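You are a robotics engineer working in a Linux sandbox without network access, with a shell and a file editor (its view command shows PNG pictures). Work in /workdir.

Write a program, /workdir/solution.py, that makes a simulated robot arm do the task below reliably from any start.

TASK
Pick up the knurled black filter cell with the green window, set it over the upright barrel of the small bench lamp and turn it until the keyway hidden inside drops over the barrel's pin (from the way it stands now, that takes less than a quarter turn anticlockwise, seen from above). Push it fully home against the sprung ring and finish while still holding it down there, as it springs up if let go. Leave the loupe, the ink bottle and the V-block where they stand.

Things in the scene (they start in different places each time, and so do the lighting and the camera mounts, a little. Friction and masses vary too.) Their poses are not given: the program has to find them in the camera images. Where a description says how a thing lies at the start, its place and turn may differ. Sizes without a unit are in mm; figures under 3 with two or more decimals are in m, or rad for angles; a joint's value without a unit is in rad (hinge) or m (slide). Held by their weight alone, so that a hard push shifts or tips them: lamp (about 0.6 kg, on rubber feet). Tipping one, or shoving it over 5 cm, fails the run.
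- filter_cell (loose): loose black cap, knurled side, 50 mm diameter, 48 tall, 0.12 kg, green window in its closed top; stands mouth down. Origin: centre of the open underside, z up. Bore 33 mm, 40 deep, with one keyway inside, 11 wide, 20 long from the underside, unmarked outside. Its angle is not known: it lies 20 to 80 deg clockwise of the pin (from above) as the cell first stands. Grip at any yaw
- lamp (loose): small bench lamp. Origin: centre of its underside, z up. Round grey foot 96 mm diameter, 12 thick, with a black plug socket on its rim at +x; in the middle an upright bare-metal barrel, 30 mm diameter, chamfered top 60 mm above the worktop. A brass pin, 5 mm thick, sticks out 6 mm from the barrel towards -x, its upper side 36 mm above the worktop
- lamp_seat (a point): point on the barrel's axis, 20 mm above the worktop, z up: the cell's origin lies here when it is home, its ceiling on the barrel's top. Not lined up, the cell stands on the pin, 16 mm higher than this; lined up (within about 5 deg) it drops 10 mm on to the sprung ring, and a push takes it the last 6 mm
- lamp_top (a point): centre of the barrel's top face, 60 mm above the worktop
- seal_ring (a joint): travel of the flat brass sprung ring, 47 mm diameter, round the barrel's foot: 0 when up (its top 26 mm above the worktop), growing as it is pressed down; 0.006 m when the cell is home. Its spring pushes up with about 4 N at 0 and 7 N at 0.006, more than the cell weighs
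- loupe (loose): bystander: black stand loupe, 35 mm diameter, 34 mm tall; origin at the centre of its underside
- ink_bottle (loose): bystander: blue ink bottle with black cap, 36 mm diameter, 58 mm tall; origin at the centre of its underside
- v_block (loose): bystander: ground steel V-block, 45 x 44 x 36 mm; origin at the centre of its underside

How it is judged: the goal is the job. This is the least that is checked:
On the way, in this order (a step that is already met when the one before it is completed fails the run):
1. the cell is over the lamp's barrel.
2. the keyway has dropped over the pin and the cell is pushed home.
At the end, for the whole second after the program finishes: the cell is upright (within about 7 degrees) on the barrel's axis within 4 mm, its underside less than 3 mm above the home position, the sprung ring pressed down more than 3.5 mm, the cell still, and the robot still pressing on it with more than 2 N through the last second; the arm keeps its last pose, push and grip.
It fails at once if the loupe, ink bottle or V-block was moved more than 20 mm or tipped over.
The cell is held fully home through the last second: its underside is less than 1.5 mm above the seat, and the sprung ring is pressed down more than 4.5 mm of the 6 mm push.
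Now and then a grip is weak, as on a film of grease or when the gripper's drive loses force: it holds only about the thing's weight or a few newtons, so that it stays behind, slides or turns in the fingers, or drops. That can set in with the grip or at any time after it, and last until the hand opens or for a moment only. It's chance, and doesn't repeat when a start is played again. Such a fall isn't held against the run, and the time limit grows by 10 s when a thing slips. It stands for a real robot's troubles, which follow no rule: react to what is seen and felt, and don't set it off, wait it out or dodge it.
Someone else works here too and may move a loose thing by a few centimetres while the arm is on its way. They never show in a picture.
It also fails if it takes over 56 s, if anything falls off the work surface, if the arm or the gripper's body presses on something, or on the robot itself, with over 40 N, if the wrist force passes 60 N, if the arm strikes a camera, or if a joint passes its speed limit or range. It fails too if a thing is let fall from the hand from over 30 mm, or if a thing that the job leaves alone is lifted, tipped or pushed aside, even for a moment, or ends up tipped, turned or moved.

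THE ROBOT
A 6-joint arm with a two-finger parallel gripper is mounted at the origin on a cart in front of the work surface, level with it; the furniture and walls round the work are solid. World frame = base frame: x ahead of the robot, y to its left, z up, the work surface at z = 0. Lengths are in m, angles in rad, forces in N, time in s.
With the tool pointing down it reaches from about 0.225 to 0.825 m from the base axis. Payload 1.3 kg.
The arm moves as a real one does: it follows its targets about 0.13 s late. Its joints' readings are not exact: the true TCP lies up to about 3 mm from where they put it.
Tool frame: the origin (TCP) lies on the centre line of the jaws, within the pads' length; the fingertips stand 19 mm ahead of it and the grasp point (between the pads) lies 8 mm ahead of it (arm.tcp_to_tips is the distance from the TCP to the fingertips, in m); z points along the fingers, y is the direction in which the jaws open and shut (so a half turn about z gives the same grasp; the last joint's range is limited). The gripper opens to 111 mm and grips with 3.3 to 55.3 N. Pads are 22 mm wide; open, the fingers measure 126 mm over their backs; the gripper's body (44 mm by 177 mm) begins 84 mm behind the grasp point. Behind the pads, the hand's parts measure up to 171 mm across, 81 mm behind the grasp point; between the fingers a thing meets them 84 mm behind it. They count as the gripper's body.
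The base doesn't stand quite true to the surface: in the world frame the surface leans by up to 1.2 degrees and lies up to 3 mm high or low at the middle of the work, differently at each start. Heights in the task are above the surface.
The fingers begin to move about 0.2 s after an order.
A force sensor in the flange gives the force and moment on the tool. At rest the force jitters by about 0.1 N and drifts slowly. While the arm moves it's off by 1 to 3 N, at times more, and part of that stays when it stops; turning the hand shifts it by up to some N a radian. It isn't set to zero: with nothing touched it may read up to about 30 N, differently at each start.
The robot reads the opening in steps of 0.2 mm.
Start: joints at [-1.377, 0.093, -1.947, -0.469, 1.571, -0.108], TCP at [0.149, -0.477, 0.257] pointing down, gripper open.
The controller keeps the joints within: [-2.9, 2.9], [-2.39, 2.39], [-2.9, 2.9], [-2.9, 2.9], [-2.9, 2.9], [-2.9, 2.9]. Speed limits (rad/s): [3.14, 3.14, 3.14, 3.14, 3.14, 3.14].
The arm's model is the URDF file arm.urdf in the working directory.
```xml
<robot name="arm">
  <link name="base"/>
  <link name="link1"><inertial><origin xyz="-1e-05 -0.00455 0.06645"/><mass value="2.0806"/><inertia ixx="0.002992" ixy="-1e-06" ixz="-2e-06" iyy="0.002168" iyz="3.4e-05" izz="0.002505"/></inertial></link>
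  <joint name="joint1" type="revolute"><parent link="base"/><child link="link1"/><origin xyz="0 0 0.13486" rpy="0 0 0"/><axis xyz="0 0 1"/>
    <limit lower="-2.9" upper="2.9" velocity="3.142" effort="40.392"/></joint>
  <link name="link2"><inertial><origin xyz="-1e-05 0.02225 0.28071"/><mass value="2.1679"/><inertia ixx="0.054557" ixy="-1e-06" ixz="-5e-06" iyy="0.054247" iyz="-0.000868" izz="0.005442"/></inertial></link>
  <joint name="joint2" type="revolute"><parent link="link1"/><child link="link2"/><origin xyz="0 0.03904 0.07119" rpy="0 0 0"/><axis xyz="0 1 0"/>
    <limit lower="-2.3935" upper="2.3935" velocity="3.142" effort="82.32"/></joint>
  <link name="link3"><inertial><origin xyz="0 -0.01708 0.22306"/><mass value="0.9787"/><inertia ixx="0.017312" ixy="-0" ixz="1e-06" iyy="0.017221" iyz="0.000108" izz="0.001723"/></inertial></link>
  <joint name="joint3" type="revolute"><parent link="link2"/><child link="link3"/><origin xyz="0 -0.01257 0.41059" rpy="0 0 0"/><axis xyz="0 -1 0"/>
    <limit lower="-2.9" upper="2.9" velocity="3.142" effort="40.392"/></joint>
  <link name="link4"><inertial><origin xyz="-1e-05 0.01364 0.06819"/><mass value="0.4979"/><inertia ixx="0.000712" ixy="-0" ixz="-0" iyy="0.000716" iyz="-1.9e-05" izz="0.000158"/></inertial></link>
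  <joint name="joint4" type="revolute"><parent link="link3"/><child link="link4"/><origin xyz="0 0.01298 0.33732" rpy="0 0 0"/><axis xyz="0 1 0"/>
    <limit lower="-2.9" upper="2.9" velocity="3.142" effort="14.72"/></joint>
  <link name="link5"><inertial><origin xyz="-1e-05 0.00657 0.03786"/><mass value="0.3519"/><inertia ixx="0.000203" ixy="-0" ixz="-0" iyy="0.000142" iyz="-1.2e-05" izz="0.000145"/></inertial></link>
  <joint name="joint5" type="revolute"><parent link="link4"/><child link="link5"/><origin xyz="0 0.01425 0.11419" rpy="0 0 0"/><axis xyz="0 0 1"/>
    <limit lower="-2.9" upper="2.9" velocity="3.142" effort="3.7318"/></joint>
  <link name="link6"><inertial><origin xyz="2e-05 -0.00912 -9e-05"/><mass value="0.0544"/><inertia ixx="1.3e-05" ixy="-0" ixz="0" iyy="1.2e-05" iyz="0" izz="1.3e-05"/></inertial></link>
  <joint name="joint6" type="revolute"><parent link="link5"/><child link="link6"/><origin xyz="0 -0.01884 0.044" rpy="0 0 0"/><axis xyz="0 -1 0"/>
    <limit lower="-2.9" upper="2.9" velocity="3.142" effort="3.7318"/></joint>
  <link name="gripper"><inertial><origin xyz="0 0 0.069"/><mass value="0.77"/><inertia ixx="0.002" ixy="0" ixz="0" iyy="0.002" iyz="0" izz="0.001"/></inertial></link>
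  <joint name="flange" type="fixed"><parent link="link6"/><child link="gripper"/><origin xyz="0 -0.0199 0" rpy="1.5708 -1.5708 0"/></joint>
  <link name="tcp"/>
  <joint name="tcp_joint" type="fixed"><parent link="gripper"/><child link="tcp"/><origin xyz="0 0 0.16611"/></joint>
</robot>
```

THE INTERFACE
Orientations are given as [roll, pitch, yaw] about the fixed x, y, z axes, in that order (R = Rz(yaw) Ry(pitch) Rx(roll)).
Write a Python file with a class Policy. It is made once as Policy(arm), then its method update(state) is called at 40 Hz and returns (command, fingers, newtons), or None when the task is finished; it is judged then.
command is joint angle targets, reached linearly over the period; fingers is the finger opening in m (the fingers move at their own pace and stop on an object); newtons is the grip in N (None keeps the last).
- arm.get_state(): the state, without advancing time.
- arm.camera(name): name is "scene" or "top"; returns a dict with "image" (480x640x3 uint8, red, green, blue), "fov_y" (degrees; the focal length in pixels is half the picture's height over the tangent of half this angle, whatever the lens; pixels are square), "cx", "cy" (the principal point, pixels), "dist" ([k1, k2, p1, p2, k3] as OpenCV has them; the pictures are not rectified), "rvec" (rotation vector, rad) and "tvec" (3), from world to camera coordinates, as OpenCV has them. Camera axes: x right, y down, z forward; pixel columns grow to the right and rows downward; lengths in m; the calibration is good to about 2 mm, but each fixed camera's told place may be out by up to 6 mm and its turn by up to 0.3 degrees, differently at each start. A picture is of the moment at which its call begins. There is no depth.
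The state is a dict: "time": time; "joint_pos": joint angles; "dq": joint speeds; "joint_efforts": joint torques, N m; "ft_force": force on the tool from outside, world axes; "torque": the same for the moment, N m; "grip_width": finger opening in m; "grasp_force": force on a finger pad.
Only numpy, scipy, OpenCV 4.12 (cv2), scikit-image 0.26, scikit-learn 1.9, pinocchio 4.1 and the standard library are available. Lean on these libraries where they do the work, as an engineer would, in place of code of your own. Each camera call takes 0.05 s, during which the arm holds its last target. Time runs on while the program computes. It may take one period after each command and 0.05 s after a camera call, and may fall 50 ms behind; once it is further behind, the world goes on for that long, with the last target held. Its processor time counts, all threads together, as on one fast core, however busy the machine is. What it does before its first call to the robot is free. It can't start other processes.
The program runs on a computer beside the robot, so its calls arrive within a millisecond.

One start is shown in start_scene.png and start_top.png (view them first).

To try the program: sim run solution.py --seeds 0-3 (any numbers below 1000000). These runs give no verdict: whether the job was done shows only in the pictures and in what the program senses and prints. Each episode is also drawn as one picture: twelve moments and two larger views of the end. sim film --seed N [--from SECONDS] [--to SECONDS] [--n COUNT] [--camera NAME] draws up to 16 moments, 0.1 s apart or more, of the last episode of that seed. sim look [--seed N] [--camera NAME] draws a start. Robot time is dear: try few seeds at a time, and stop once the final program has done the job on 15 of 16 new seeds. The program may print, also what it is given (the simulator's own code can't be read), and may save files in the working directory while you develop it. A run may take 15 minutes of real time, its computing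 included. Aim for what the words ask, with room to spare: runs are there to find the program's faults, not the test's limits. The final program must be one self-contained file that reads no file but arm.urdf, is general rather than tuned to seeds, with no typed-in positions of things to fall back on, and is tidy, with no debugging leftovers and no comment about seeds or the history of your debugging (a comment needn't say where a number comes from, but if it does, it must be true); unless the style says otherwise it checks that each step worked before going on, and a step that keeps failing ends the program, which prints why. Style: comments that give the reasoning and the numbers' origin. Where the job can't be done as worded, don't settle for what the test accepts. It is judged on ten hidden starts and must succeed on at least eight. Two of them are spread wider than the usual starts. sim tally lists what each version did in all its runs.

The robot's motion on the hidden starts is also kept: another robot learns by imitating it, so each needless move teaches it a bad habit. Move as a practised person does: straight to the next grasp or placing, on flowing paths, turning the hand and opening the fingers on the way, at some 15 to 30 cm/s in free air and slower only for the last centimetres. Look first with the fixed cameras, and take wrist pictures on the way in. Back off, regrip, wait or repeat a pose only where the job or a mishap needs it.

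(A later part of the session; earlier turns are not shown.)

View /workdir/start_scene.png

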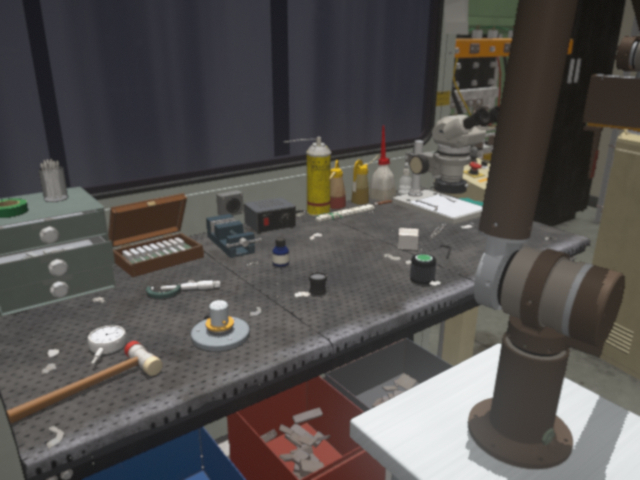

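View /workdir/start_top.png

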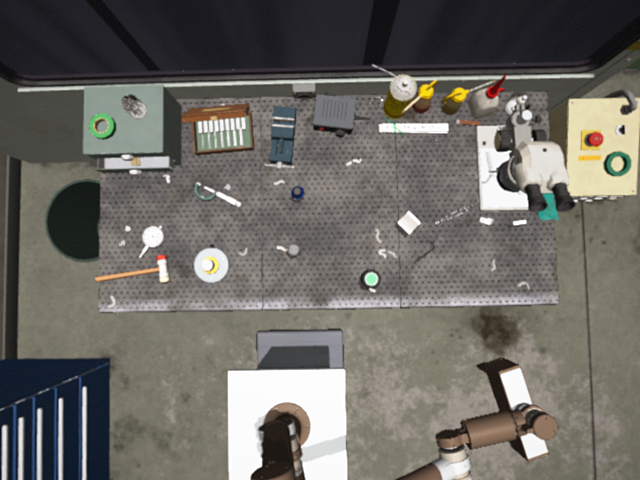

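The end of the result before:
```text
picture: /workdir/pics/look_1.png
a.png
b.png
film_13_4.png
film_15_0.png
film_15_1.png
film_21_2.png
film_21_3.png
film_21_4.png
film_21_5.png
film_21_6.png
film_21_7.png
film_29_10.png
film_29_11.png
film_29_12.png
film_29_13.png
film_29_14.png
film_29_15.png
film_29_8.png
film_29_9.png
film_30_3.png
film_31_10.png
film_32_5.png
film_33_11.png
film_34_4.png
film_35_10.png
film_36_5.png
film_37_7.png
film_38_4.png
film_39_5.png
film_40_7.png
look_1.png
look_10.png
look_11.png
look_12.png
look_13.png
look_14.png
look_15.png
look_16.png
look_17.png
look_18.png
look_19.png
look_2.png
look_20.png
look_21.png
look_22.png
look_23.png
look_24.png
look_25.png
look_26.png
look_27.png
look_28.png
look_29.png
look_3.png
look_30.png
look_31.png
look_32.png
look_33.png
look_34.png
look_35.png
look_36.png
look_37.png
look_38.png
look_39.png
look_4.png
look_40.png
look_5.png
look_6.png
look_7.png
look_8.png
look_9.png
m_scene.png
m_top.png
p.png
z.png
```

```bash
cd /workdir; python3 - <<'E'
import cv2,numpy as np
ims=[]
for i in range(1,41):
    im=cv2.imread('pics/look_%d.png'%i);im=cv2.resize(im,(640,480))[115:320,110:490].copy();cv2.putText(im,str(99+i),(2,200),0,.6,(0,255,255),2);ims.append(im)
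cv2.imwrite('pics/z.png',np.vstack([np.hstack(ims[k:k+5]) for k in range(0,40,5)]))
E
```

View /workdir/pics/z.png

```bash
cd /workdir; sed -n '/^# -.* the job/,$p' solution.py
```

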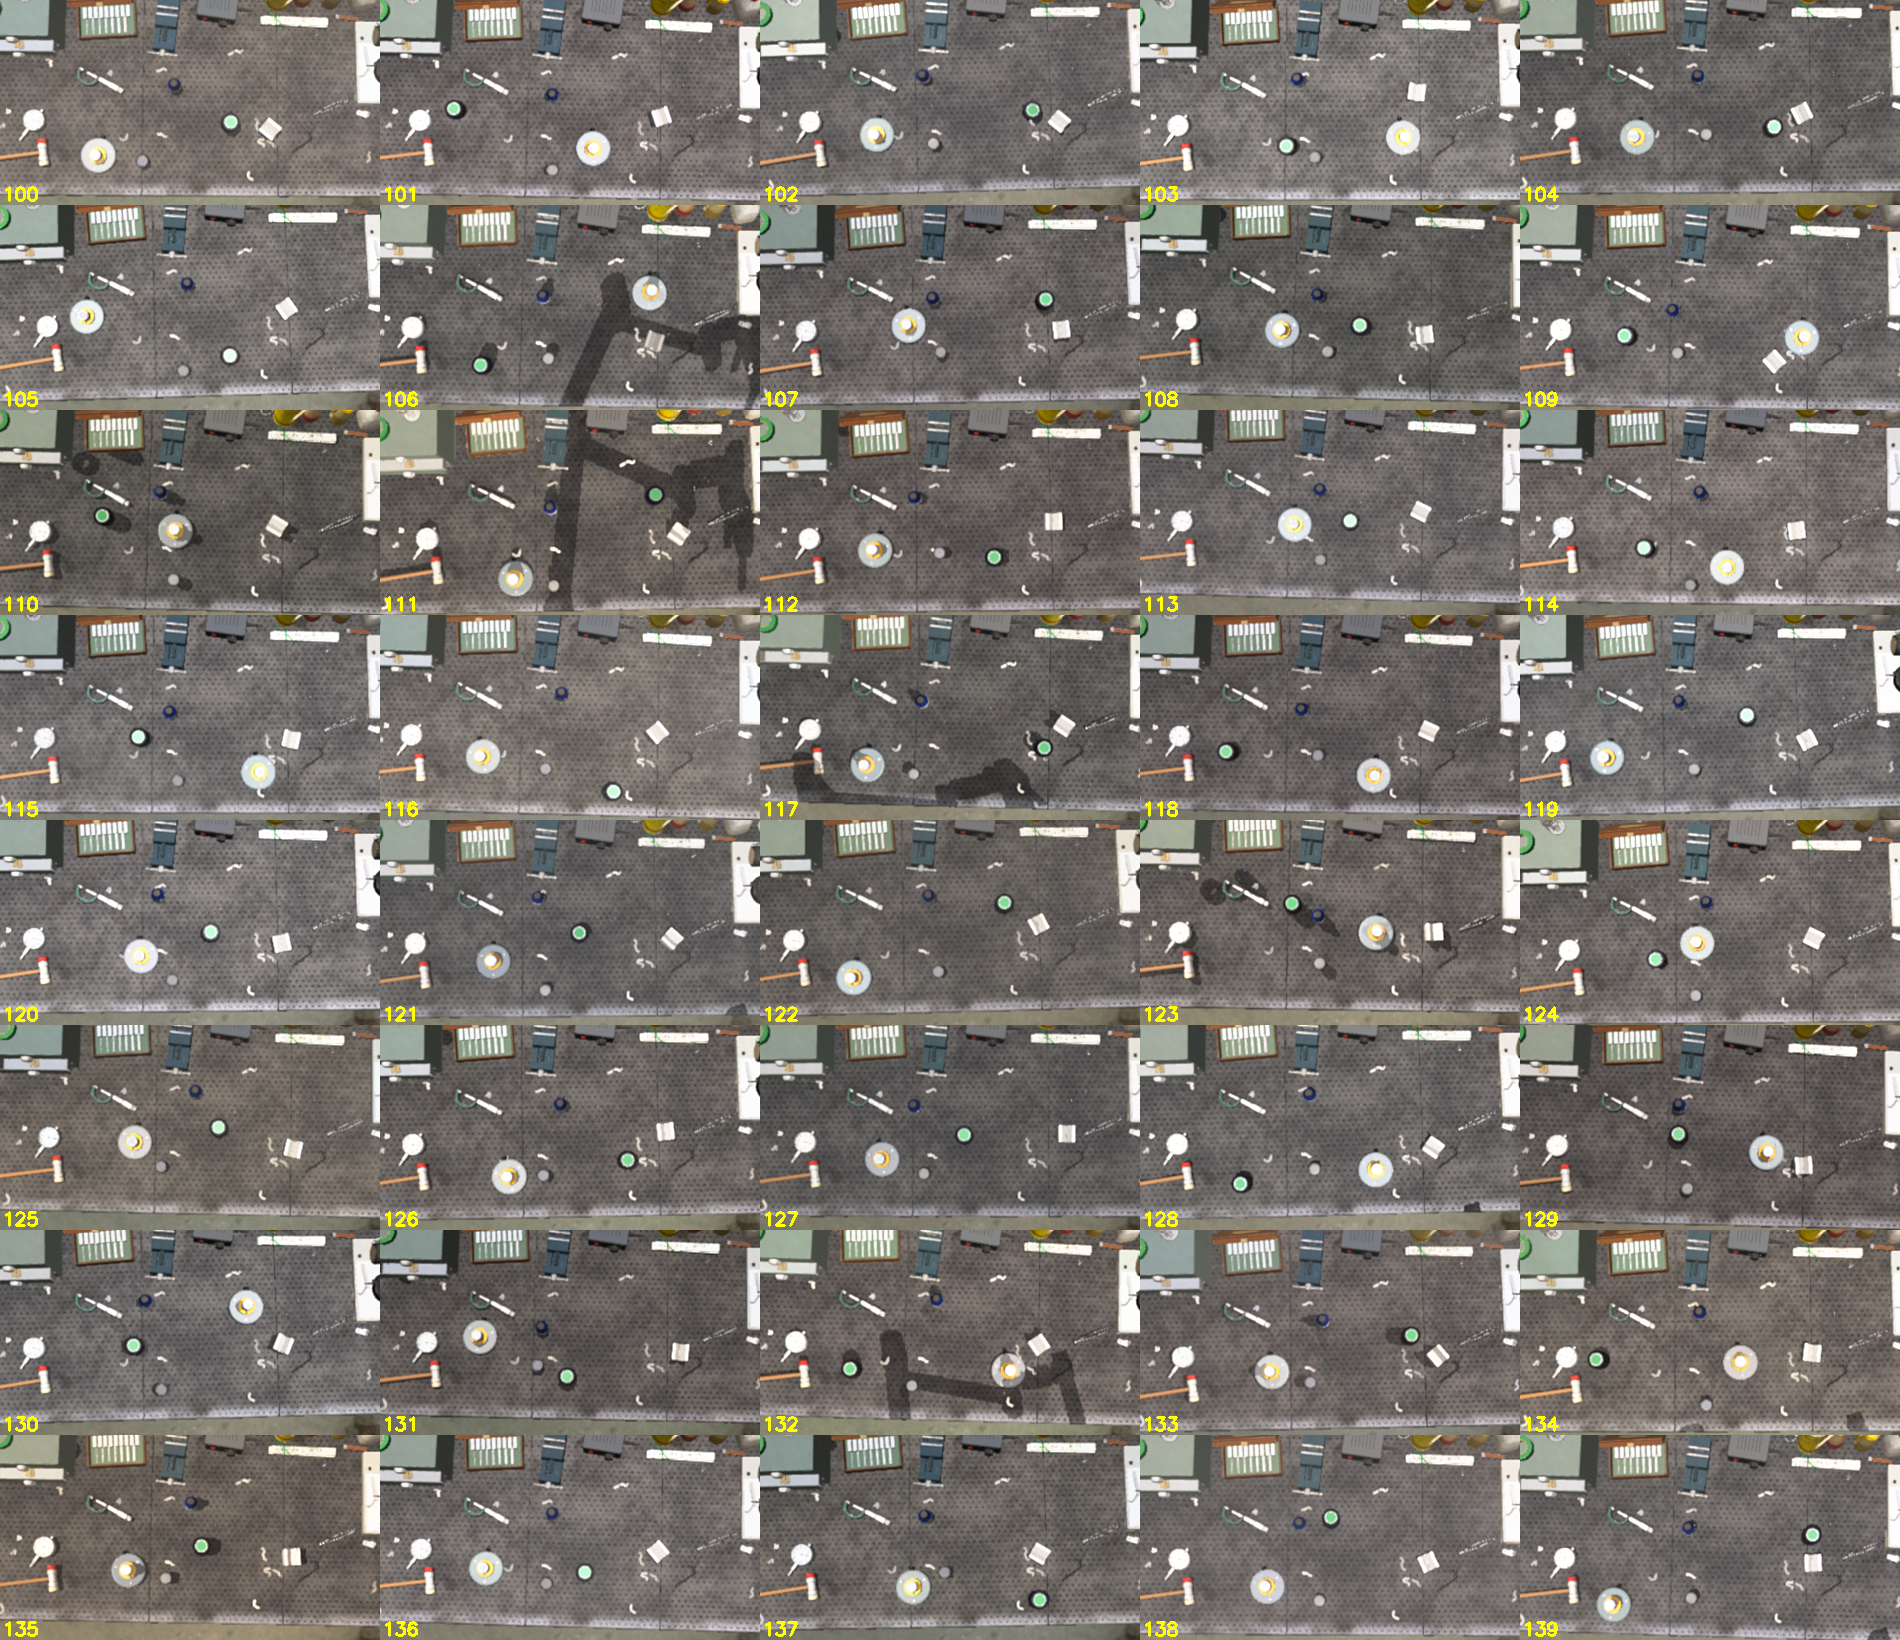

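```text
# ---------------------------------------------------------------------------- the job

class Policy:
    """The job is a generator that yields once in each control period."""

    def __init__(self, arm):
        self.arm, self.robot = arm, Robot()
        self.survey = Survey(self.robot)
        self.fingers, self.holding, self.gripped_yaw = OPEN, False, 0.0
        self.lead = 0.0
        self.wrenches, self.tare = deque(maxlen=6), np.zeros(6)
        self.sightings = {}  # per thing and camera: the pixel at which it was last placed
        self.path = self.command = self.lean = self.state = self.pose = None
        self.side = self.obstacles = self.lamp_yaw = None
        self.job = self.run()

    def update(self, state):
        self.sense(state)
        self.wrenches.append(np.r_[state["ft_force"], state["torque"]])
        if self.path is None:
            self.path, self.command = Path(self.pose), self.robot.solve(self.pose, state["joint_pos"])
            self.lean = state["joint_pos"] - self.command
        try:
            next(self.job)
        except StopIteration:
            return None
        except Failure as failure:
            print("Giving up:", failure)
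            return None
        self.command = self.robot.solve(self.path.at(self.now + PERIOD + self.lead), self.command)
        self.lean = 0.9 * self.lean  # the hand starts a little off plumb; right it gently
        return self.command + self.lean, self.fingers, GRIP_FORCE

    def run(self):
        self.first_look()
        on_lamp = False
        for _ in range(4):
            try:
                if on_lamp:
                    yield from self.regrip()
                else:
                    yield from self.pick()
                    yield from self.carry()
                yield from self.seat()
                print("The cell is home and is held down with %.0f N." % self.push)
                return
            except Dropped:
                print("The cell has slipped from the fingers; fetching it again.")
                on_lamp = yield from self.find_dropped_cell()
        raise Failure("the cell keeps slipping from the fingers")

    # ------------------------------------------------------------------------ senses

    def sense(self, state):
        self.state, self.pose = state, self.robot.pose(state["joint_pos"])

    @property
    def now(self):
        return self.state["time"]

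    @property
    def wrench(self):
        return (self.wrenches[-1] + self.wrenches[-2]) / 2 - self.tare

    @property
    def push(self):
        return self.wrench[2]

    def zero_force(self):
        self.tare = np.median(self.wrenches, axis=0)

    def tick(self):
        yield
        if self.holding and self.state["grip_width"] < 2 * CELL_R - 0.006:
            raise Dropped

    def until(self, time):
        while self.now < time:
            yield from self.tick()

    def picture(self, name):
        joints = self.arm.get_state()["joint_pos"]
        return View(name, self.arm.camera(name), joints)

    def look(self, name):
        """A picture on the move. The target stands still for two periods meanwhile, so it
        is sent one period ahead first, and the arm's lag smooths over the rest."""
        self.lead = PERIOD
        yield
        self.lead = 0.0
        view = self.picture(name)
        self.sense(self.arm.get_state())
        return view

    def place(self, name, height=0.0):
        return self.survey.value(self.survey.on_bench(name, height))

    def first_look(self):
        top, self.side = self.picture("top"), self.picture("scene")
        self.sight_hand(top)
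        for name in ("cell", "lamp"):
            for view in (top, self.side):
                find, height = MARKS[name, view.name]
                if name in self.sightings:
                    seen = find(view, self.survey.apparent(view, self.place(name, height)), 0.07)
                else:
                    seen = find(view, BENCH + height * UP, BENCH_HALF)
                    if seen is not None:
                        self.place_anew(name, seen)
                if seen is not None:
                    self.record(name, view, seen)
            if name not in self.sightings:
                raise Failure("the %s is not to be seen" % name)
        self.lamp_yaw = find_socket(top, self.survey.apparent(top, self.place("lamp", FOOT_H)))
        self.obstacles = find_obstacles(top, self.side, self.survey, self.place("cell"), self.place("lamp"))
        self.sense(self.arm.get_state())

    def place_anew(self, name, roughly):
        self.survey.add(name, roughly[:2], [0.05, 0.05])
        self.sightings[name] = {}

    def record(self, name, view, seen):
        self.sightings[name][view.name] = view.project(seen)
        self.survey.sight(view, seen, self.survey.on_bench(name, MARKS[name, view.name][1]), 0.0007)

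    def track(self, name, view, half=0.12):
        """Look for a thing round its last place; tells whether it was seen."""
        find, height = MARKS[name, view.name]
        expected = self.survey.apparent(view, self.place(name, height))
        seen = find(view, expected, half)
        if seen is None:
            return False
        before = self.sightings[name].get(view.name)
        if before is None:
            moved = np.linalg.norm(seen - expected) > 0.010
        else:  # the hand's shadow shifts a mark by up to about a pixel
            moved = np.linalg.norm(view.project(seen) - before) > 2.0
        if moved:
            self.place_anew(name, self.place(name) + seen - expected)
        if moved or before is None:  # the same sighting again would only repeat its error
            self.record(name, view, seen)
        return True

    def sight_hand(self, view):
        back = self.survey.on_hand(view.joints, BACK_H)
        seen = find_back(view, self.survey.apparent(view, self.survey.value(back)),
                         self.robot.pose(view.joints)[3])
        if seen is not None:
            self.survey.sight(view, seen, back, 0.001)

    def window_in_hand(self, view):
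        """Where the window is seen between the fingers, and how far above where it should be."""
        tcp = self.survey.apparent(view, self.survey.value(self.survey.on_hand(view.joints)))
        axes = turned(self.robot.pose(view.joints)[3])

        def hidden(points):
            # Follow each line of sight to the inner and outer face of the nearer finger.
            start, ray = (points - tcp) @ axes, (view.eye - points) @ axes
            faces = self.state["grip_width"] / 2 + np.array([[0.0], [FINGER_THICK]])
            x = start[:, 0] + ray[:, 0] * (faces - np.sign(ray[:, 1]) * start[:, 1]) / (np.abs(ray[:, 1]) + 1e-9)
            return (x.min(axis=0) < PAD_HALF + 0.003) & (x.max(axis=0) > -PAD_HALF - 0.003)

        expected = self.survey.apparent(view, self.survey.value(self.survey.on_hand(view.joints, held=True)))
        seen = find_window(view, expected, 0.08, hidden)
        if seen is None:
            return None, 0.0
        ray = seen - view.eye
        return seen, -ray[2] * (seen - expected)[:2] @ ray[:2] / (ray[:2] @ ray[:2])

    def sight_held(self, view):
        """Measure the cell in the hand; returns how far it has slid up in the fingers."""
        seen, slid = self.window_in_hand(view)
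        if seen is None:
            return 0.0
        if abs(slid) > 0.0025:
            self.survey.add("held", self.survey["held"] + slid * UP, [0.001, 0.0004, 0.01])
        self.survey.sight(view, seen, self.survey.on_hand(view.joints, held=True), 0.0008)
        return slid

    def hand_error(self, pose):
        """True TCP minus the joints' reading of it, at a pose."""
        joints = self.robot.solve(pose, self.command)
        return self.robot.jacobian(joints)[:3] @ self.survey["joints"]

    def height(self):
        """The held cell's mouth above the seat."""
        window = self.survey.value(self.survey.on_hand(self.state["joint_pos"], held=True))
        return window[2] - WINDOW_H - self.place("lamp", SEAT_H)[2]

    # ------------------------------------------------------------------------ picking up

    def grasp_yaw(self):
        """A yaw that keeps the fingers clear of other things and the window in view.

        At yaw = the camera's azimuth it looks straight between the fingers. Starting 30
        degrees short of that keeps the window in view for most of the turn.
        """
        cell = self.place("cell")
        yaws = self.side.azimuth(cell) + np.radians(np.arange(-60, 61, 5))
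        cost = np.abs(yaws - self.side.azimuth(self.place("lamp")) + np.radians(30))
        offsets = self.obstacles - cell[:2]
        for i, yaw in enumerate(yaws):
            local = np.abs(offsets @ turned(yaw)[:2, :2])
            gap = np.hypot(*(local - [PAD_HALF, OPEN / 2 + FINGER_THICK]).clip(0).T).min()
            cost[i] += 200 * max(0.014 - gap, 0.0)  # 5 mm short of a safe gap costs a radian
        return yaws[cost.argmin()]

    def grasp_pose(self, yaw, above=0.0):
        pose = np.r_[self.place("cell", WINDOW_H - GRIP_DEPTH) + above * UP, yaw]
        pose[:3] -= self.hand_error(pose)
        return pose

    def pick(self):
        for _ in range(6):
            if (yield from self.reach()) and (yield from self.close()):
                break
            yield from self.rise()
        else:
            raise Failure("the cell could not be gripped")
        # The pads centre the cell between them, but leave it where it stood along their
        # width and in height.
        self.survey.add("held", GRIP_DEPTH * UP, [0.01, 0.0004, 0.01])
        self.survey.tie(self.survey.on_hand(self.state["joint_pos"], held=True),
                        self.survey.on_bench("cell", WINDOW_H), turned(self.pose[3]).T[[0, 2]], 0.0006)

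    def reach(self):
        """Swoop down round the cell, watching it. False if it is not where the fingers went."""
        yaw = self.path.goal[3]
        astray = self.path.goal - self.grasp_pose(yaw)
        if np.linalg.norm(astray[:2]) < 0.005:  # after a slip the hand may be over it already
            hover = min(astray[2], HOVER)
        else:
            yield from self.rise()
            yaw, hover = self.grasp_yaw(), HOVER
        arrival = self.path.go(self.grasp_pose(yaw, hover), self.now)
        looks = [(name, arrival - early) for name, early in (("top", 1.0), ("scene", 0.4))
                 if arrival - early > self.now + 0.2] or [("scene", self.now)]
        for name, time in looks:
            yield from self.until(time)
            planned = self.place("cell")
            self.track("cell", (yield from self.look(name)))
            if np.linalg.norm(self.place("cell") - planned) > 0.005:
                yaw = self.grasp_yaw()
                arrival = max(arrival, self.path.go(self.grasp_pose(yaw, HOVER), self.now))
        yield from self.until(arrival - 0.25)
        self.zero_force()
        end = self.path.go(self.grasp_pose(yaw), self.now, speed=0.11, acceleration=0.35)

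        # A last look before the tips pass the cell's top, and one at the hand itself.
        yield from self.until(arrival - 0.05)
        planned = self.place("cell")
        self.track("cell", (yield from self.look("scene")))
        if np.linalg.norm(self.place("cell") - planned) > 0.006:
            return False
        yield from self.until(arrival + 0.15)
        self.sight_hand((yield from self.look("top")))
        end = max(end, self.path.go(self.grasp_pose(yaw), self.now))
        while self.now < end - 0.1:
            yield
            if self.push > 2 * TOUCH_FORCE:
                self.path.hold(self.pose)
                return False
        self.track("cell", (yield from self.look("scene")))
        return np.linalg.norm(self.place("cell") - planned) < 0.010

    def rise(self):
        """Open and get the fingers above everything, if they are not there already."""
        self.fingers = OPEN
        above = self.grasp_pose(self.pose[3], HOVER)[2]
        if min(self.pose[2], self.path.goal[2]) < above - 0.010:
            self.path.brake(self.now, 0.1)
            goal = self.path.goal
            goal[2] = above
            yield from self.until(self.path.go(goal, self.now) - 0.1)
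            self.track("cell", (yield from self.look("scene")))

    def close(self):
        """Close on the cell; tells whether it is gripped. A feeble grip is taken again."""
        for _ in range(3):
            self.fingers, start, widths = 0.0, self.now, deque(maxlen=4)
            while self.now < start + 1.5:
                yield
                widths.append(self.state["grip_width"])
                if self.now > start + 0.35 and np.ptp(widths) < 0.0005 and self.state["grasp_force"] > 0:
                    break
            if abs(widths[-1] - 2 * CELL_R) > 0.004:
                return False
            if self.state["grasp_force"] > 0.7 * GRIP_FORCE:
                break
            print("The grip is feeble; taking it again.")
            yield from self.release(OPEN)
        self.holding, self.gripped_yaw = True, self.path.goal[3]
        return True

    def release(self, opening):
        self.fingers, self.holding = opening, False
        deadline = self.now + 1.0
        while self.state["grip_width"] < opening - 0.006 and self.now < deadline:
            yield

    # ------------------------------------------------------------------------ carrying

    def lamp_pose(self, height, yaw):
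        """The pose that has the cell on the barrel's axis, its mouth `height` above the seat."""
        window = self.place("lamp", SEAT_H + ON_BARREL) + (height - ON_BARREL + WINDOW_H) * UP
        pose = np.r_[window - turned(yaw) @ self.survey["held"], yaw]
        pose[:3] -= self.hand_error(pose)
        return pose

    def carry(self):
        """Lift, and arc over to the lamp. The yaw is kept, and with it the keyway's angle."""
        pickup = self.path.goal
        yaw = pickup[3]
        rise = self.place("cell", SEAT_H + CARRY)[2] - self.place("cell")[2]
        start = self.now
        lifted = self.path.go(pickup + [0, 0, rise, 0], start)
        yield from self.until(start + 0.6 * (lifted - start))
        if self.sight_held((yield from self.look("scene"))) < -0.006:
            yield from self.put_back(pickup)
            raise Dropped
        arrival = self.path.go(self.lamp_pose(CARRY, yaw), self.now)
        # The lamp, while the hand does not yet cover it from above.
        yield from self.until(arrival - 0.9)
        self.track("lamp", (yield from self.look("top")))
        arrival = max(arrival, self.path.go(self.lamp_pose(CARRY, yaw), self.now))
        # The cell, in time to clear the barrel should it have slid down.
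        yield from self.until(arrival - 0.55)
        self.sight_held((yield from self.look("scene")))
        arrival = max(arrival, self.path.go(self.lamp_pose(CARRY, yaw), self.now))
        yield from self.until(arrival - 0.1)
        yield from self.line_up()

    def put_back(self, pickup):
        """The cell is sliding out as it is lifted: set it down, if enough of it is still held."""
        self.path.brake(self.now, 0.1)
        yield from self.until(self.now + 0.1 + LAG)
        self.sight_held((yield from self.look("scene")))
        slid = GRIP_DEPTH - self.survey["held"][2]
        if slid < 0.018:  # any further, and the tips would press on its shoulder and tip it
            yield from self.until(self.path.go(pickup + [0, 0, slid + 0.002, 0], self.now, speed=0.12))

    def line_up(self, offset=np.zeros(4)):
        """Hovering over the barrel, compare hand, cell and lamp, and correct the aim."""
        for _ in range(4):
            view = yield from self.look("scene")
            if not self.track("lamp", view):
                print("The lamp is hard to make out; going by where it was last seen.")
            self.sight_held(view)
            yield from self.tick()
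            self.sight_hand((yield from self.look("top")))
            goal = self.lamp_pose(CARRY, self.path.goal[3]) + offset
            if np.linalg.norm((goal - self.path.goal)[:2]) < 0.008:
                self.path.go(np.r_[goal[:2], self.path.goal[2:]], self.now)
                return
            yield from self.until(self.path.go(goal, self.now) - 0.05)
        raise Failure("the lamp does not stay in one place")

    def find_dropped_cell(self):
        """Let go and find the cell again; tells whether it stands on the lamp."""
        self.fingers, self.holding = OPEN, False
        self.path.brake(self.now)
        yield from self.until(self.now + 0.4)
        before = None
        for attempt in range(12):  # until two pictures agree that it has come to rest
            if attempt == 3:  # it may be leaning on a finger
                yield from self.until(self.path.go(self.path.goal + [0, 0, 0.03, 0], self.now))
            view = yield from self.look("scene")
            seen = find_window(view, self.survey.apparent(view, BENCH + WINDOW_H * UP), BENCH_HALF)
            if seen is not None and before is not None and np.linalg.norm(seen - before) < 0.002:
                break
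            before = seen
            yield from self.until(self.now + 0.15)
        else:
            raise Failure("the dropped cell is not to be seen standing upright")
        # On the lamp, the line of sight meets the barrel's axis at the window's height there.
        axis = self.survey.apparent(view, self.place("lamp", SEAT_H + WINDOW_H))
        ray = seen - view.eye
        gap = view.eye + ray * ((axis - view.eye)[:2] @ ray[:2]) / (ray[:2] @ ray[:2]) - axis
        if np.linalg.norm(gap[:2]) < 0.010 and 0 < gap[2] < ON_PIN + 0.010:
            window = self.place("lamp", SEAT_H + WINDOW_H + gap[2])
            tcp = self.survey.value(self.survey.on_hand(self.state["joint_pos"]))
            self.survey.add("held", (window - tcp) @ turned(self.pose[3]), [0.001, 0.001, 0.002])
            return True
        self.place_anew("cell", seen)
        self.record("cell", view, seen)
        return False

    # ------------------------------------------------------------------------ seating

    def feel(self, sink, turn=0.0):
        """One period of sinking and of turning about the cell's axis, giving way sideways."""
        # The side force is read from the moment, which over this lever is far less noisy.
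        side = np.array([-self.wrench[4], self.wrench[3]]) / LEVER
        size = np.linalg.norm(side)
        give = 2 * GIVE * side * np.clip(size - 1.0, 0, 6) / max(size, 1.0)
        swing = -turn * np.cross(UP, turned(self.path.goal[3]) @ self.survey["held"])[:2]
        self.path.base += PERIOD * np.r_[give + swing, -sink, turn]
        yield from self.tick()

    def bear(self):
        """The sinking speed that keeps the cell on the pin; quicker once the pin has gone."""
        lack = TURN_FORCE - self.push
        if lack < 0 and self.path.goal[2] >= self.pose[2]:
            return 0.0  # the force's zero drifts as the hand turns: never let that lift the cell
        return np.clip(GIVE * (lack + 4 * max(lack - 3.0, 0.0)), -0.010, 0.010)

    def seat(self):
        """Press, see how high the cell has stopped, and do what that height calls for."""
        self.zero_force()
        misses = strokes = regrips = 0
        for _ in range(20):
            firm = yield from self.press()
            if firm and self.height() < ON_RING:
                firm = yield from self.settle()
            self.sight_held((yield from self.look("scene")))
            height = self.height()
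            slid = abs(self.survey["held"][2] - GRIP_DEPTH) > 0.007
            # The ring alone cannot push back this hard, so this low it is the barrel's top.
            if firm and height < ON_RING - 0.001 and self.push > HOME_FORCE:
                return
            if height > ON_PIN + 0.008:
                misses += 1
                if misses > 4:
                    raise Failure("the cell does not go over the barrel")
                print("The cell has landed on the barrel's top; aiming again.")
                yield from self.aim_again(misses)
            elif not firm or slid or height < ON_PIN - 0.005:
                regrips += 1
                if regrips > 4:
                    raise Failure("the cell cannot be pushed home")
                print("The cell slides in the fingers or sticks; taking a fresh grip.")
                yield from self.regrip()
            elif not (yield from self.turn()):
                strokes += 1
                if strokes > 4:
                    raise Failure("no keyway was found in a whole turn")
                print("No keyway yet; taking a fresh grip to turn further.")
                yield from self.regrip()
        raise Failure("the cell does not go home")

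    def press(self):
        """Sink until something firm stops the cell (True), or the hand goes on without it."""
        speed, check = 0.0, ON_PIN - 0.006
        while True:
            height = self.height()
            # Below the pin, only the barrel's top resists more than the sprung ring.
            if self.push > (TOUCH_FORCE if height > ON_PIN - 0.004 else HOME_FORCE):
                break
            if height < -OVERTRAVEL:
                return False
            if height < check:  # has the cell come down past the pin, or only the hand?
                check = -np.inf
                if self.sight_held((yield from self.look("scene"))) > 0.004:
                    return False
            # Slow where a stop is to be expected, as the arm runs on for its lag.
            wanted = np.interp(height, [0.003, 0.008, 0.012, 0.020, 0.028, 0.044, 0.052],
                               [0.008, 0.018, 0.010, 0.010, 0.028, 0.025, 0.045])
            speed = min(wanted, speed + 0.2 * PERIOD)
            yield from self.feel(speed)
        # Short of home, take back most of the command that the arm has not yet followed.
        self.path.hold(self.path.at(self.now) + [0, 0, 0.7 * speed * LAG * (height > ON_RING), 0])
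        return True

    def settle(self):
        """Bring the push to the holding force; tells whether it stays there for 0.2 s."""
        deadline, steady = self.now + 2.0, 0
        while steady < 8 and self.now < deadline and self.height() > -OVERTRAVEL:
            steady = steady + 1 if -2 < self.push - HOLD_FORCE < 5 else 0
            self.path.base[2] -= PERIOD * np.clip(2 * GIVE * (HOLD_FORCE - self.push), -0.004, 0.008)
            yield from self.tick()
        return steady == 8

    def turn(self):
        """Turn anticlockwise, bearing on the pin, until the cell sinks (True)."""
        # The pin's height is known, which sharpens the estimate of where home is.
        self.survey.tie(self.survey.on_hand(self.state["joint_pos"], held=True),
                        self.survey.on_bench("lamp", SEAT_H + ON_PIN + WINDOW_H), UP[None], 0.001)
        rate, sunk, levels, pushes = 0.0, False, deque(maxlen=20), deque(maxlen=20)
        while not sunk and self.path.goal[3] < self.gripped_yaw + TURN_STROKE:
            rate = min(TURN_RATE, rate + TURN_RATE * PERIOD / 0.25)
            yield from self.feel(self.bear(), rate)
            levels.append(self.pose[2])
            pushes.append(self.push)
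            # At the keyway the push falls away and the hand springs about 2 mm down.
            sunk = max(levels) - levels[-1] > 0.001 or max(pushes) - pushes[-1] > 5.0
        # The cell slips off the round pin while still a little short of the keyway's
        # middle; the lag and this run-out add some 6 degrees.
        for share in np.linspace(1, 0, 6):
            yield from self.feel(self.bear(), share * rate)
        if sunk and max(pushes) - self.push > 5.0:
            self.tare[2] += self.push  # the cell hangs free, so what is left is the turn's drift
        return sunk

    def aim_again(self, misses):
        """The mouth has landed on the barrel's edge: lift off and aim anew."""
        goal = self.path.goal
        goal[2] = self.lamp_pose(CARRY, goal[3])[2]
        yield from self.until(self.path.go(goal, self.now))
        # The aim is least sure along the side camera's line of sight, so try either way.
        along = turned(self.side.azimuth(goal))[:, 0]
        yield from self.line_up(np.r_[along * (0.0, 0.004, -0.004, 0.008)[misses - 1], 0.0])
        self.zero_force()

    def regrip(self):
        """Leave the cell standing on the lamp and take a fresh grip at the proper depth."""
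        deadline = self.now + 0.6
        while self.holding and self.push > 3.0 and self.now < deadline:
            yield from self.feel(-0.012)  # ease off, or the hand springs down as it lets go
        yield from self.release(WIDE)
        self.sight_held((yield from self.look("scene")))
        on_pin = self.height() > (ON_RING + ON_PIN) / 2
        self.survey.add("held", GRIP_DEPTH * UP, [0.001, 0.0004, 0.003])
        if on_pin:
            yield from self.stand_up()
        else:
            yield from self.until(self.path.go(self.lamp_pose(ON_RING, self.path.goal[3]), self.now))
            self.zero_force()
        if not (yield from self.close()):
            raise Dropped
        self.sight_held((yield from self.look("scene")))

    def stand_up(self):
        """Let go on the pin, the cell leans away from it; push it upright with a finger.

        The jaws must shut along the pin for that. They also have to rise with the cell's
        low edge, by about 8 mm, or the pad's friction locks it as it leans.
        """
        # Of the two such yaws, the one that leaves the wrist room to turn anticlockwise.
        yaw = (self.lamp_yaw + np.radians(45)) % np.pi - np.radians(135)
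        yield from self.until(self.path.go(self.lamp_pose(ON_PIN - 0.008, yaw), self.now))
        self.zero_force()
        self.path.go(self.lamp_pose(ON_PIN + 0.002, yaw), self.now + 0.1, speed=0.016)
        for opening in np.linspace(0.068, 2 * CELL_R, 24):
            self.fingers = opening
            yield
```

```bash
cd /workdir; mv data data0; mkdir data; for s in 105 113 119 106 111 117 132 110 102 139 123 137; do sim run dev/grab.py --seeds $s >/dev/null; done
python3 - <<'E'
s=open('dev/t3.py').read()
s=s[:s.index("L,pics=")].replace("ims=[];E=[]","""pk=Plan.peak
def p2(s,sc):
    r=pk(s,sc);k=np.unravel_index(sc.argmax(),sc.shape);c=sc.copy();cv2.circle(c,(int(k[1]),int(k[0])),10,0,-1);print('[%.0f/%.0f]'%(r[1],c.max()),end='');return r
Plan.peak=p2
ims=[];E=[]""").replace("(e*1e3).round(1),","round(np.degrees(p.lamp_yaw)),[list(v) for v in p.sightings.values()],")
open('dev/t3.py','w').write(s)
E
python3 dev/t3.py
```

View /workdir/pics/z.png

```text
t0.69 [11/5][49/15]s1.00 [71/11]t1.00 [40/6]t0.69 data/s000.pkl 193ms -6 [['scene'], ['top', 'scene']] [ 4.390e+02 -1.545e+02 -2.000e-01] [552.2 250.9   1.5] [0.  0.2] -5
t0.87 [18/4]t1.00 [43/0]s0.92 [70/10]t0.95 [38/7]t0.87 data/s001.pkl 124ms 6 [['top', 'scene'], ['top', 'scene']] [ 5.361e+02 -1.108e+02  4.000e-01] [5.241e+02 4.440e+01 5.000e-01] [-0.  0.] -25
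t0.96 [15/11]t1.00 [47/0]s1.00 [57/10]t0.98 [35/3]t0.96 data/s002.pkl 123ms -12 [['top', 'scene'], ['top', 'scene']] [ 575.4 -174.    -0.6] [4.721e+02 2.166e+02 2.000e-01] [-0.   0.1] -15
t0.92 [66/13]t1.00 [57/0]s1.00 [59/12]t1.00 [38/6]t0.90 data/s003.pkl 144ms 0 [['top', 'scene'], ['top', 'scene']] [421.6 159.2   1.2] [ 629.7 -292.5   -0.7] [-0.1  0.2] -45
t0.56 [70/8]t1.00 [43/0]s1.00 [71/14]t1.00 [52/10]t0.56 data/s004.pkl 123ms 6 [['top', 'scene'], ['top', 'scene']] [ 622.1 -273.4    3.5] [406.9 111.6  -2.1] [ 0.4 -0.6] -20
t0.81 [72/12]t1.00 [40/0]s0.98 [59/12]t0.98 [39/6]t0.81 data/s005.pkl 125ms 0 [['top', 'scene'], ['top', 'scene']] [ 483.5 -298.6   -3.2] [424.7 191.    0.5] [0.1 0.4] -10
t0.96 [78/11]t1.00 [62/0]s1.00 [73/12]t0.95 [38/6]t0.94 data/s006.pkl 123ms -60 [['top', 'scene'], ['top', 'scene']] [450.3 198.7   0. ] [ 4.588e+02 -2.340e+02  2.000e-01] [ 0. -0.] -50
t0.94 [70/16]t1.00 [49/2]s0.93 [67/14]t0.95 [40/4]t0.94 data/s007.pkl 124ms -6 [['top', 'scene'], ['top', 'scene']] [561.1 179.3   1.9] [ 5.288e+02 -1.740e+01 -3.000e-01] [0.1 0.6] -40
t0.94 [65/5]t1.00 [45/0]s0.98 [52/13]t0.98 [34/4]t0.94 data/s008.pkl 126ms -12 [['top', 'scene'], ['top', 'scene']] [ 533.8 -259.6   -3.6] [479.7 173.    0.9] [-0.   0.6] -15
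t0.87 [57/11]t1.00 [39/0]s0.95 [58/11]t1.00 [44/5]t0.87 data/s009.pkl 123ms -12 [['top', 'scene'], ['top', 'scene']] [ 604.  -323.5   -2.8] [398.  218.6   2. ] [-0.2  0.4] 0
t0.85 [78/5]t1.00 [61/0]s1.00 [76/13]t1.00 [36/4]t0.85 data/s010.pkl 124ms -12 [['top', 'scene'], ['top', 'scene']] [605.4  50.3   1.1] [ 532.4 -182.    -1.1] [0.2 0.5] -40
t0.94 [69/15]t1.00 [55/0]s1.00 [92/11]t0.97 [47/6]t0.94 data/s011.pkl 124ms 0 [['top', 'scene'], ['top', 'scene']] [ 383.9 -288.1    0.5] [423.8  52.1  -2.5] [ 0.2 -0.5] -15
[-0.00112891  0.00301788  0.        ] [3.93702131e-03 4.28476499e-03 6.40987562e-17]
```

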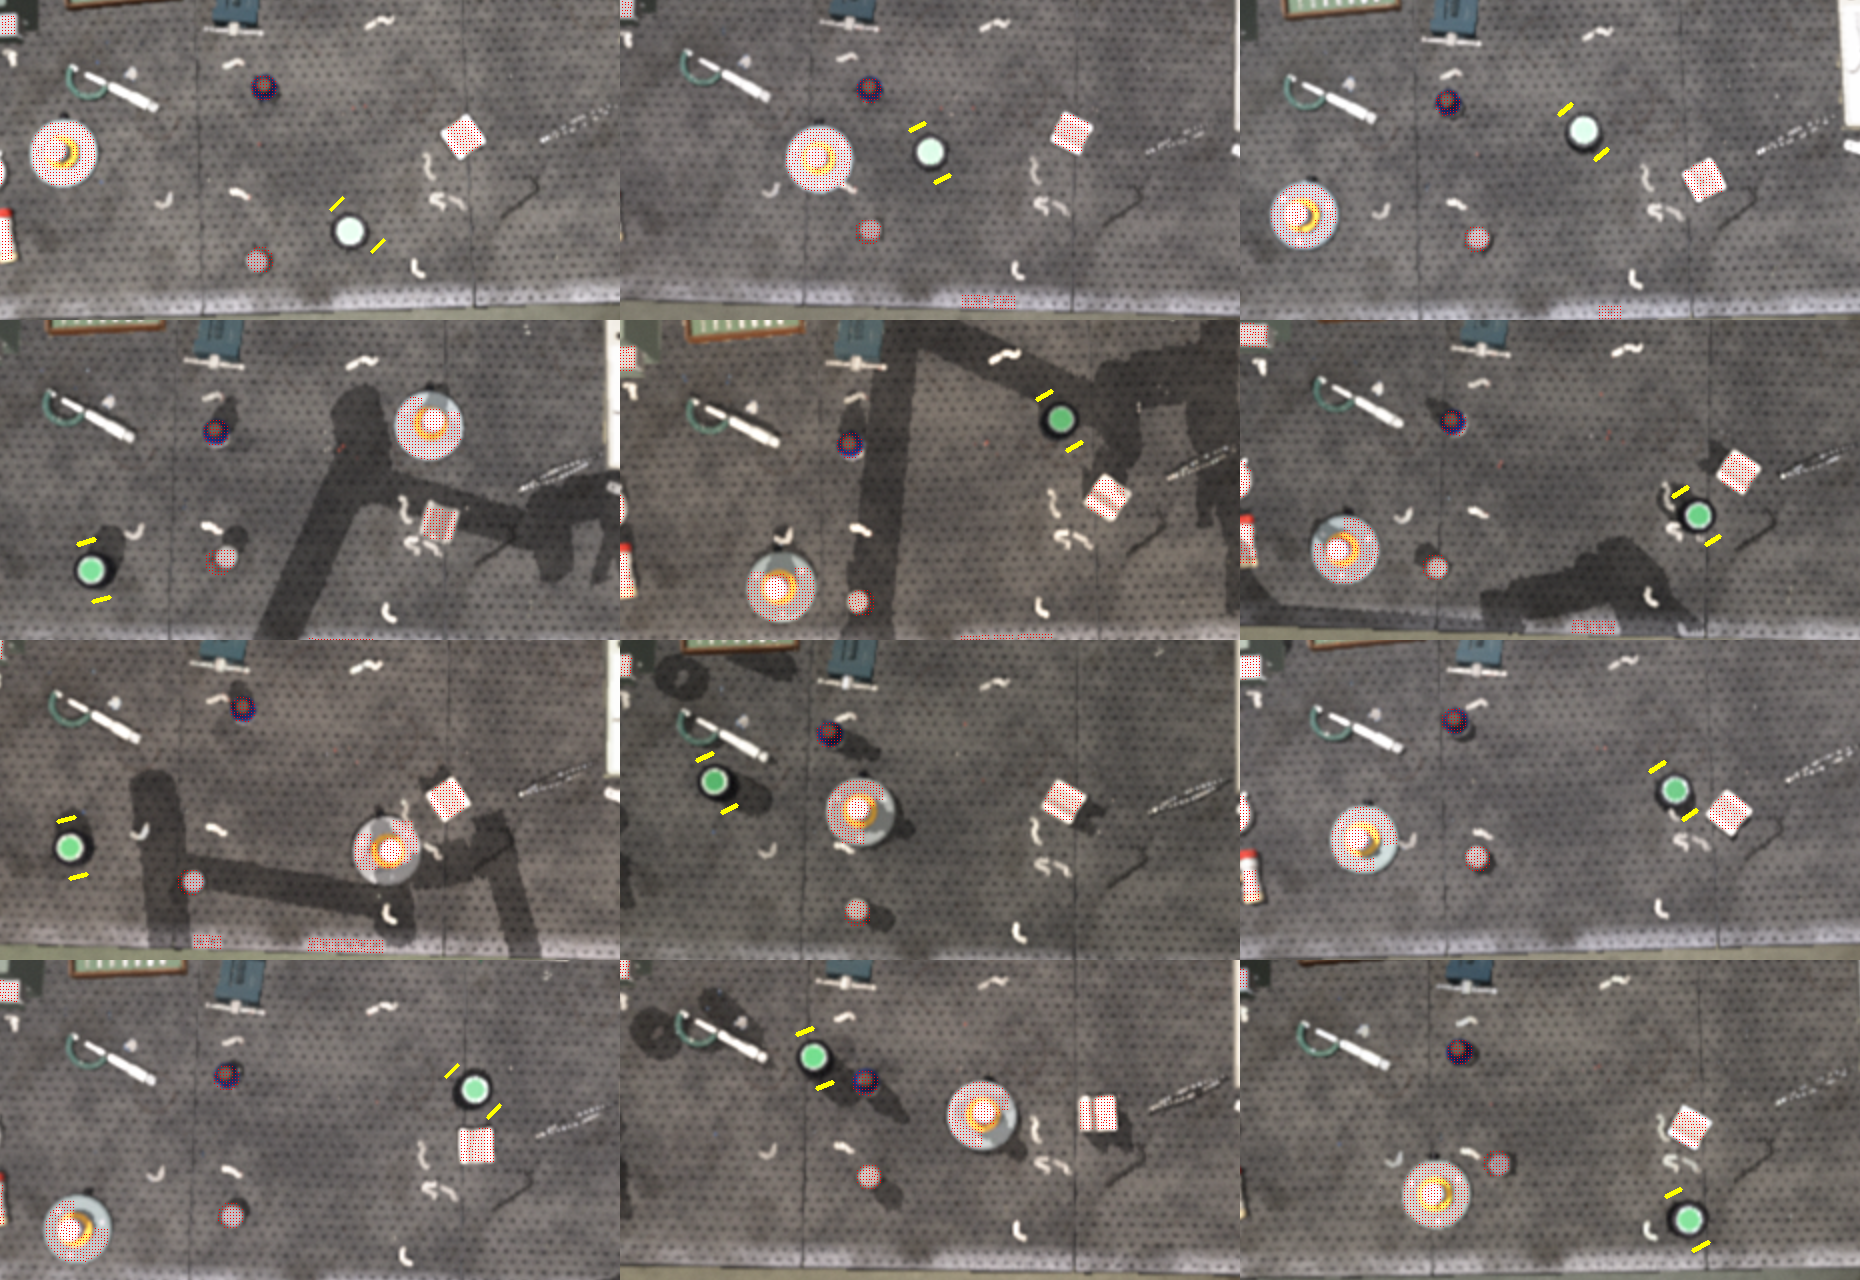

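```bash
cd /workdir; PYTHONPATH=dev python3 - <<'E'
from ed import *
between("    green = plan.g - np.maximum","    for reach in (4, 1):\n        spokes",'''    green = plan.g - np.maximum(plan.r, plan.b)
    if view.name == "top":  # glare can bleach the green, and the rim is the sharper edge
        green, radius, colour = np.maximum(green, plan.grey - 220), RIM_R, GREY
    else:  # the rim can merge with bright things behind it, which the green does not
        radius, colour = GREEN_R, GREENNESS
    # A green disc with a dark ring round it; the bench's other greens lack one or other.
    disc = ring_mean(green, 0, 0.010) - ring_mean(green.clip(0), 0.020, 0.026)
    ring = ring_mean(plan.grey, 0, 0.014) - ring_mean(plan.grey, 0.020, 0.024)
    centre, score = plan.peak(np.sqrt(disc.clip(0) * ring.clip(0)) * (np.minimum(disc, ring) > 12))
    if score == 0:
        return None
''')
rep('''        for name in ("cell", "lamp"):
            for view in (top, self.side):
''','''        # Each thing is sought first where it stands out best, then close by in the other view.
        for name, views in (("cell", (self.side, top)), ("lamp", (top, self.side))):
            for view in views:
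''')
rep("height)), 0.07)","height)), 0.05)")
rep("def track(self, name, view, half=0.12):","def track(self, name, view):")
rep("seen = find(view, expected, half)","seen = find(view, expected, 0.09)  # a move is a few centimetres")
rep('''    grey = cv2.remap(view.rgb, uv.astype(np.float32), None, cv2.INTER_LINEAR).mean(axis=(0, 2))
''','''    grey = np.log1p(cv2.remap(view.rgb, uv.astype(np.float32), None, cv2.INTER_LINEAR).mean(axis=(0, 2)))
''')
rep('''        misses = strokes = regrips = 0
        for _ in range(20):
            firm = yield from self.press()
''','''        misses = strokes = regrips = 0
        keyed = False
        for _ in range(20):
            firm = yield from self.press(keyed)
            keyed = False
''')
rep('''            elif not (yield from self.turn()):
''','''            elif not (keyed := (yield from self.turn())):
''')
rep("def press(self):","def press(self, keyed):")
rep('''            # Below the pin, only the barrel's top resists more than the sprung ring.
            if self.push > (TOUCH_FORCE if height > ON_PIN - 0.004 else HOME_FORCE):''','''            # Feel for the pin lightly; once past it, push harder than the sprung ring can.
            if self.push > (HOME_FORCE if keyed or height < ON_PIN - 0.004 else TOUCH_FORCE):''')
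rep("            # The ring alone cannot push back this hard, so this low it is the barrel's top.\n","            # The ring alone cannot push back this hard: the cell's ceiling is on the barrel.\n")
rep("            # Slow where a stop is to be expected, as the arm runs on for its lag.\n","            # Slower where a stop may come (home, pin, barrel's top), as the arm runs on for its lag.\n")
save()
E
cp data0/*.pkl /tmp/; for f in data0/*.pkl; do cp $f data/t$(basename $f); done; python3 dev/t3.py | cut -c1-230
cat > dev/t6.py <<'E'
import sys;sys.path[:0]=['.','dev']
from views import *
# window found by the top camera in mid-approach pictures, and nothing else mistaken for it
for i in range(1,28):
    L,V,ev=load(i);T=[v for v in V if v.name=='top'];s=[v for v in V if v.name=='scene'][0]
    c=find_window(s,BENCH+WINDOW_H*UP,BENCH_HALF);o=[]
    for v in T[:5]:
        r=find_window(v,c,.09);o.append(None if r is None else int(np.linalg.norm(r-c)*1e3))
    print(i,o,end='; ')
E
python3 dev/t6.py
```

```text
t0.69 [51/16]s1.00 [60/0]t1.00 [71/11]t1.00 [38/5]t0.69 data/s000.pkl 139ms -6 [['scene', 'top'], ['top', 'scene']] [ 430.  -143.3    2.3] [552.1 252.5  -1.3] [-0.2 -0.5] -5
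t0.87 [45/14]s0.90 [53/0]t1.00 [70/10]t0.95 [36/0]t0.87 data/s001.pkl 131ms 6 [['scene', 'top'], ['top', 'scene']] [ 5.361e+02 -1.108e+02  4.000e-01] [5.241e+02 4.440e+01 5.000e-01] [-0.  0.] -25
t0.96 [51/13]s1.00 [53/0]t1.00 [57/10]t0.98 [33/2]t0.96 data/s002.pkl 126ms -12 [['scene', 'top'], ['top', 'scene']] [ 575.3 -174.    -0.6] [4.721e+02 2.166e+02 2.000e-01] [-0.   0.1] -15
t0.92 [64/0]s1.00 [92/0]t1.00 [59/12]t1.00 [34/3]t0.90 data/s003.pkl 189ms 0 [['scene', 'top'], ['top', 'scene']] [421.7 159.2   1.3] [ 629.8 -292.5   -0.7] [-0.1  0.2] -45
t0.56 [43/0]s1.00 [83/0]t1.00 [71/14]t1.00 [46/6]t0.56 data/s004.pkl 124ms 6 [['scene', 'top'], ['top', 'scene']] [ 622.1 -273.4    3.4] [406.9 111.6  -2.1] [ 0.4 -0.6] -20
t0.81 [42/0]s0.97 [89/0]t1.00 [59/12]t0.98 [38/0]t0.81 data/s005.pkl 129ms 0 [['scene', 'top'], ['top', 'scene']] [ 483.5 -298.6   -3.2] [424.7 191.    0.5] [0.1 0.4] -10
t0.96 [65/0]s1.00 [96/0]t1.00 [73/12]t0.95 [26/16]t0.94 data/s006.pkl 130ms 12 [['scene', 'top'], ['top', 'scene']] [450.3 198.7   0. ] [ 4.588e+02 -2.340e+02  2.000e-01] [ 0. -0.] -50
t0.94 [52/16]s0.95 [80/59]t1.00 [67/14]t0.95 [43/3]t0.94 data/s007.pkl 121ms -6 [['scene', 'top'], ['top', 'scene']] [561.1 179.4   1.9] [ 5.288e+02 -1.740e+01 -3.000e-01] [0.1 0.6] -40
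t0.94 [46/13]s0.97 [76/0]t1.00 [52/13]t0.98 [30/0]t0.94 data/s008.pkl 114ms -12 [['scene', 'top'], ['top', 'scene']] [ 533.8 -259.5   -3.7] [479.7 173.    1. ] [-0.   0.6] -15
t0.87 [43/0]s0.97 [85/0]t1.00 [58/11]t1.00 [41/1]t0.87 data/s009.pkl 127ms -12 [['scene', 'top'], ['top', 'scene']] [ 604.  -323.4   -2.9] [398.  218.6   2. ] [-0.2  0.5] 0
t0.85 [64/20]s1.00 [91/0]t1.00 [76/13]t1.00 [37/1]t0.85 data/s010.pkl 117ms -12 [['scene', 'top'], ['top', 'scene']] [605.4  50.3   1.1] [ 532.4 -182.1   -1.1] [0.2 0.5] -40
t0.94 [58/14]s1.00 [89/0]t1.00 [92/11]t0.97 [47/6]t0.94 data/s011.pkl 121ms 0 [['scene', 'top'], ['top', 'scene']] [ 383.9 -288.1    0.6] [423.7  52.1  -2.5] [ 0.2 -0.6] -15
t0.92 [49/14]s0.95 [79/0]t1.00 [73/15]t1.00 [35/0]t0.92 data/ts000.pkl 121ms -18 [['scene', 'top'], ['top', 'scene']] [ 4.975e+02 -4.200e+00  1.000e-01] [4.728e+02 1.107e+02 3.000e-01] [-0.   0.1] -25
t0.81 [56/13]s1.00 [89/0]t1.00 [82/14]t1.00 [37/8]t0.81 data/ts001.pkl 147ms 12 [['scene', 'top'], ['top', 'scene']] [ 5.555e+02  2.250e+02 -3.000e-01] [512.7 -72.4  -0.6] [0.  0.1] -45
t0.94 [50/13]s1.00 [64/0]t0.97 [85/11]t0.98 [40/5]t0.94 data/ts002.pkl 115ms 6 [['scene', 'top'], ['top', 'scene']] [487.7 127.9   0.5] [ 398.2 -142.8   -2.3] [0.2 0.5] -45
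t0.94 [43/19]s1.00 [86/0]t1.00 [65/15]t0.95 [39/7]t0.94 data/ts003.pkl 120ms -18 [['scene', 'top'], ['top', 'scene']] [ 611.4 -148.3   -2.4] [517.2 120.9  -0.6] [-0.2  0.3] -20
t0.71 [51/16]s1.00 [88/0]t1.00 [79/12]t1.00 [36/8]t0.71 data/ts004.pkl 128ms -18 [['scene', 'top'], ['top', 'scene']] [ 508.4 -180.5    1.8] [501.2  97.7  -0.9] [ 0.  -0.6] -20
t0.94 [71/13]s1.00 [84/0]t1.00 [85/13]t1.00 [42/9]t0.94 data/ts005.pkl 128ms -6 [['scene', 'top'], ['top', 'scene']] [411.8 245.8   3.2] [ 466.3 -195.    -1.6] [-0.1  0.6] -50
t0.62 [56/13]s1.00 [84/0]t1.00 [88/10]t0.98 [43/9]t0.56 data/ts006.pkl 122ms -6 [['scene', 'top'], ['top', 'scene']] [509.1 208.1   3.4] [ 408.1 -155.9   -3.4] [0.3 1. ] -50
t0.94 [52/13]s1.00 [69/0]t1.00 [61/10]t1.00 [34/4]t0.94 data/ts007.pkl 127ms -6 [['scene', 'top'], ['top', 'scene']] [ 5.528e+02 -2.460e+02  1.000e-01] [419.1 132.9   1.5] [-0.2  0.1] -45
t0.75 [43/0]s1.00 [73/0]t1.00 [80/14]t1.00 [36/3]t0.75 data/ts008.pkl 121ms 6 [['scene', 'top'], ['top', 'scene']] [ 506.7 -204.6    1.9] [476.9 242.6  -0.7] [ 0.  -0.3] -10
t0.75 [40/0]s1.00 [67/0]t1.00 [78/11]t1.00 [35/5]t0.75 data/ts009.pkl 126ms -12 [['scene', 'top'], ['top', 'scene']] [ 460.2 -256.9   -1. ] [498.8 176.2   1.5] [-0.   0.3] -10
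t0.87 [48/17]s1.00 [85/0]t1.00 [61/14]t1.00 [37/2]t0.87 data/ts010.pkl 127ms -18 [['scene', 'top'], ['top', 'scene']] [ 491.8 -181.5    1.3] [414.9  64.8  -3.1] [ 0.5 -0.9] -20
t0.73 [55/0]s0.97 [78/0]t1.00 [71/12]t1.00 [26/9]t0.73 data/ts011.pkl 123ms 6 [['scene', 'top'], ['top', 'scene']] [634.4  40.8  -1.6] [ 5.455e+02 -1.270e+02 -4.000e-01] [-0.3 -0.3] -45
[-7.87271237e-04  2.73525430e-03  9.25185854e-18] [4.17130779e-03 3.67244084e-03 8.42884427e-17]
1 [9, 9, None, None, None]; 2 [3, 3, None, None, None]; 3 [15, 15, None, None, None]; 4 [8, 19, None, None, None]; 5 [12, 13, None, None, None]; 6 [24, 24, None, None, None]; 7 [13, 13, None, None, None]; 8 [3, 3, None, None, None]; 9 [5, 5, None, None, None]; 10 [6, 6, None, None, None]; 11 [16, 16, None, None, None]; 12 [17, 17, None, None, None]; 13 [7, 27, None, None, None]; 14 [6, 6, None, None, None]; 15 [1, 1, None, None, None]; 16 [22, 23, None, None, None]; 17 [8, 19, None, None, None]; 18 [5, 5, None]; 19 [12, 13, None, None, None]; 20 [6, 6, None, None, None]; 21 [15, 15, None, None, None]; 22 [5, 5, None, None, None]; 23 [12, 13, None, None, None]; 24 [3, 3, None, None, None]; 25 [15, 15, None, None, None]; 26 [12, 13, None, None, None]; 27 [3, 3, None, None, None];
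```

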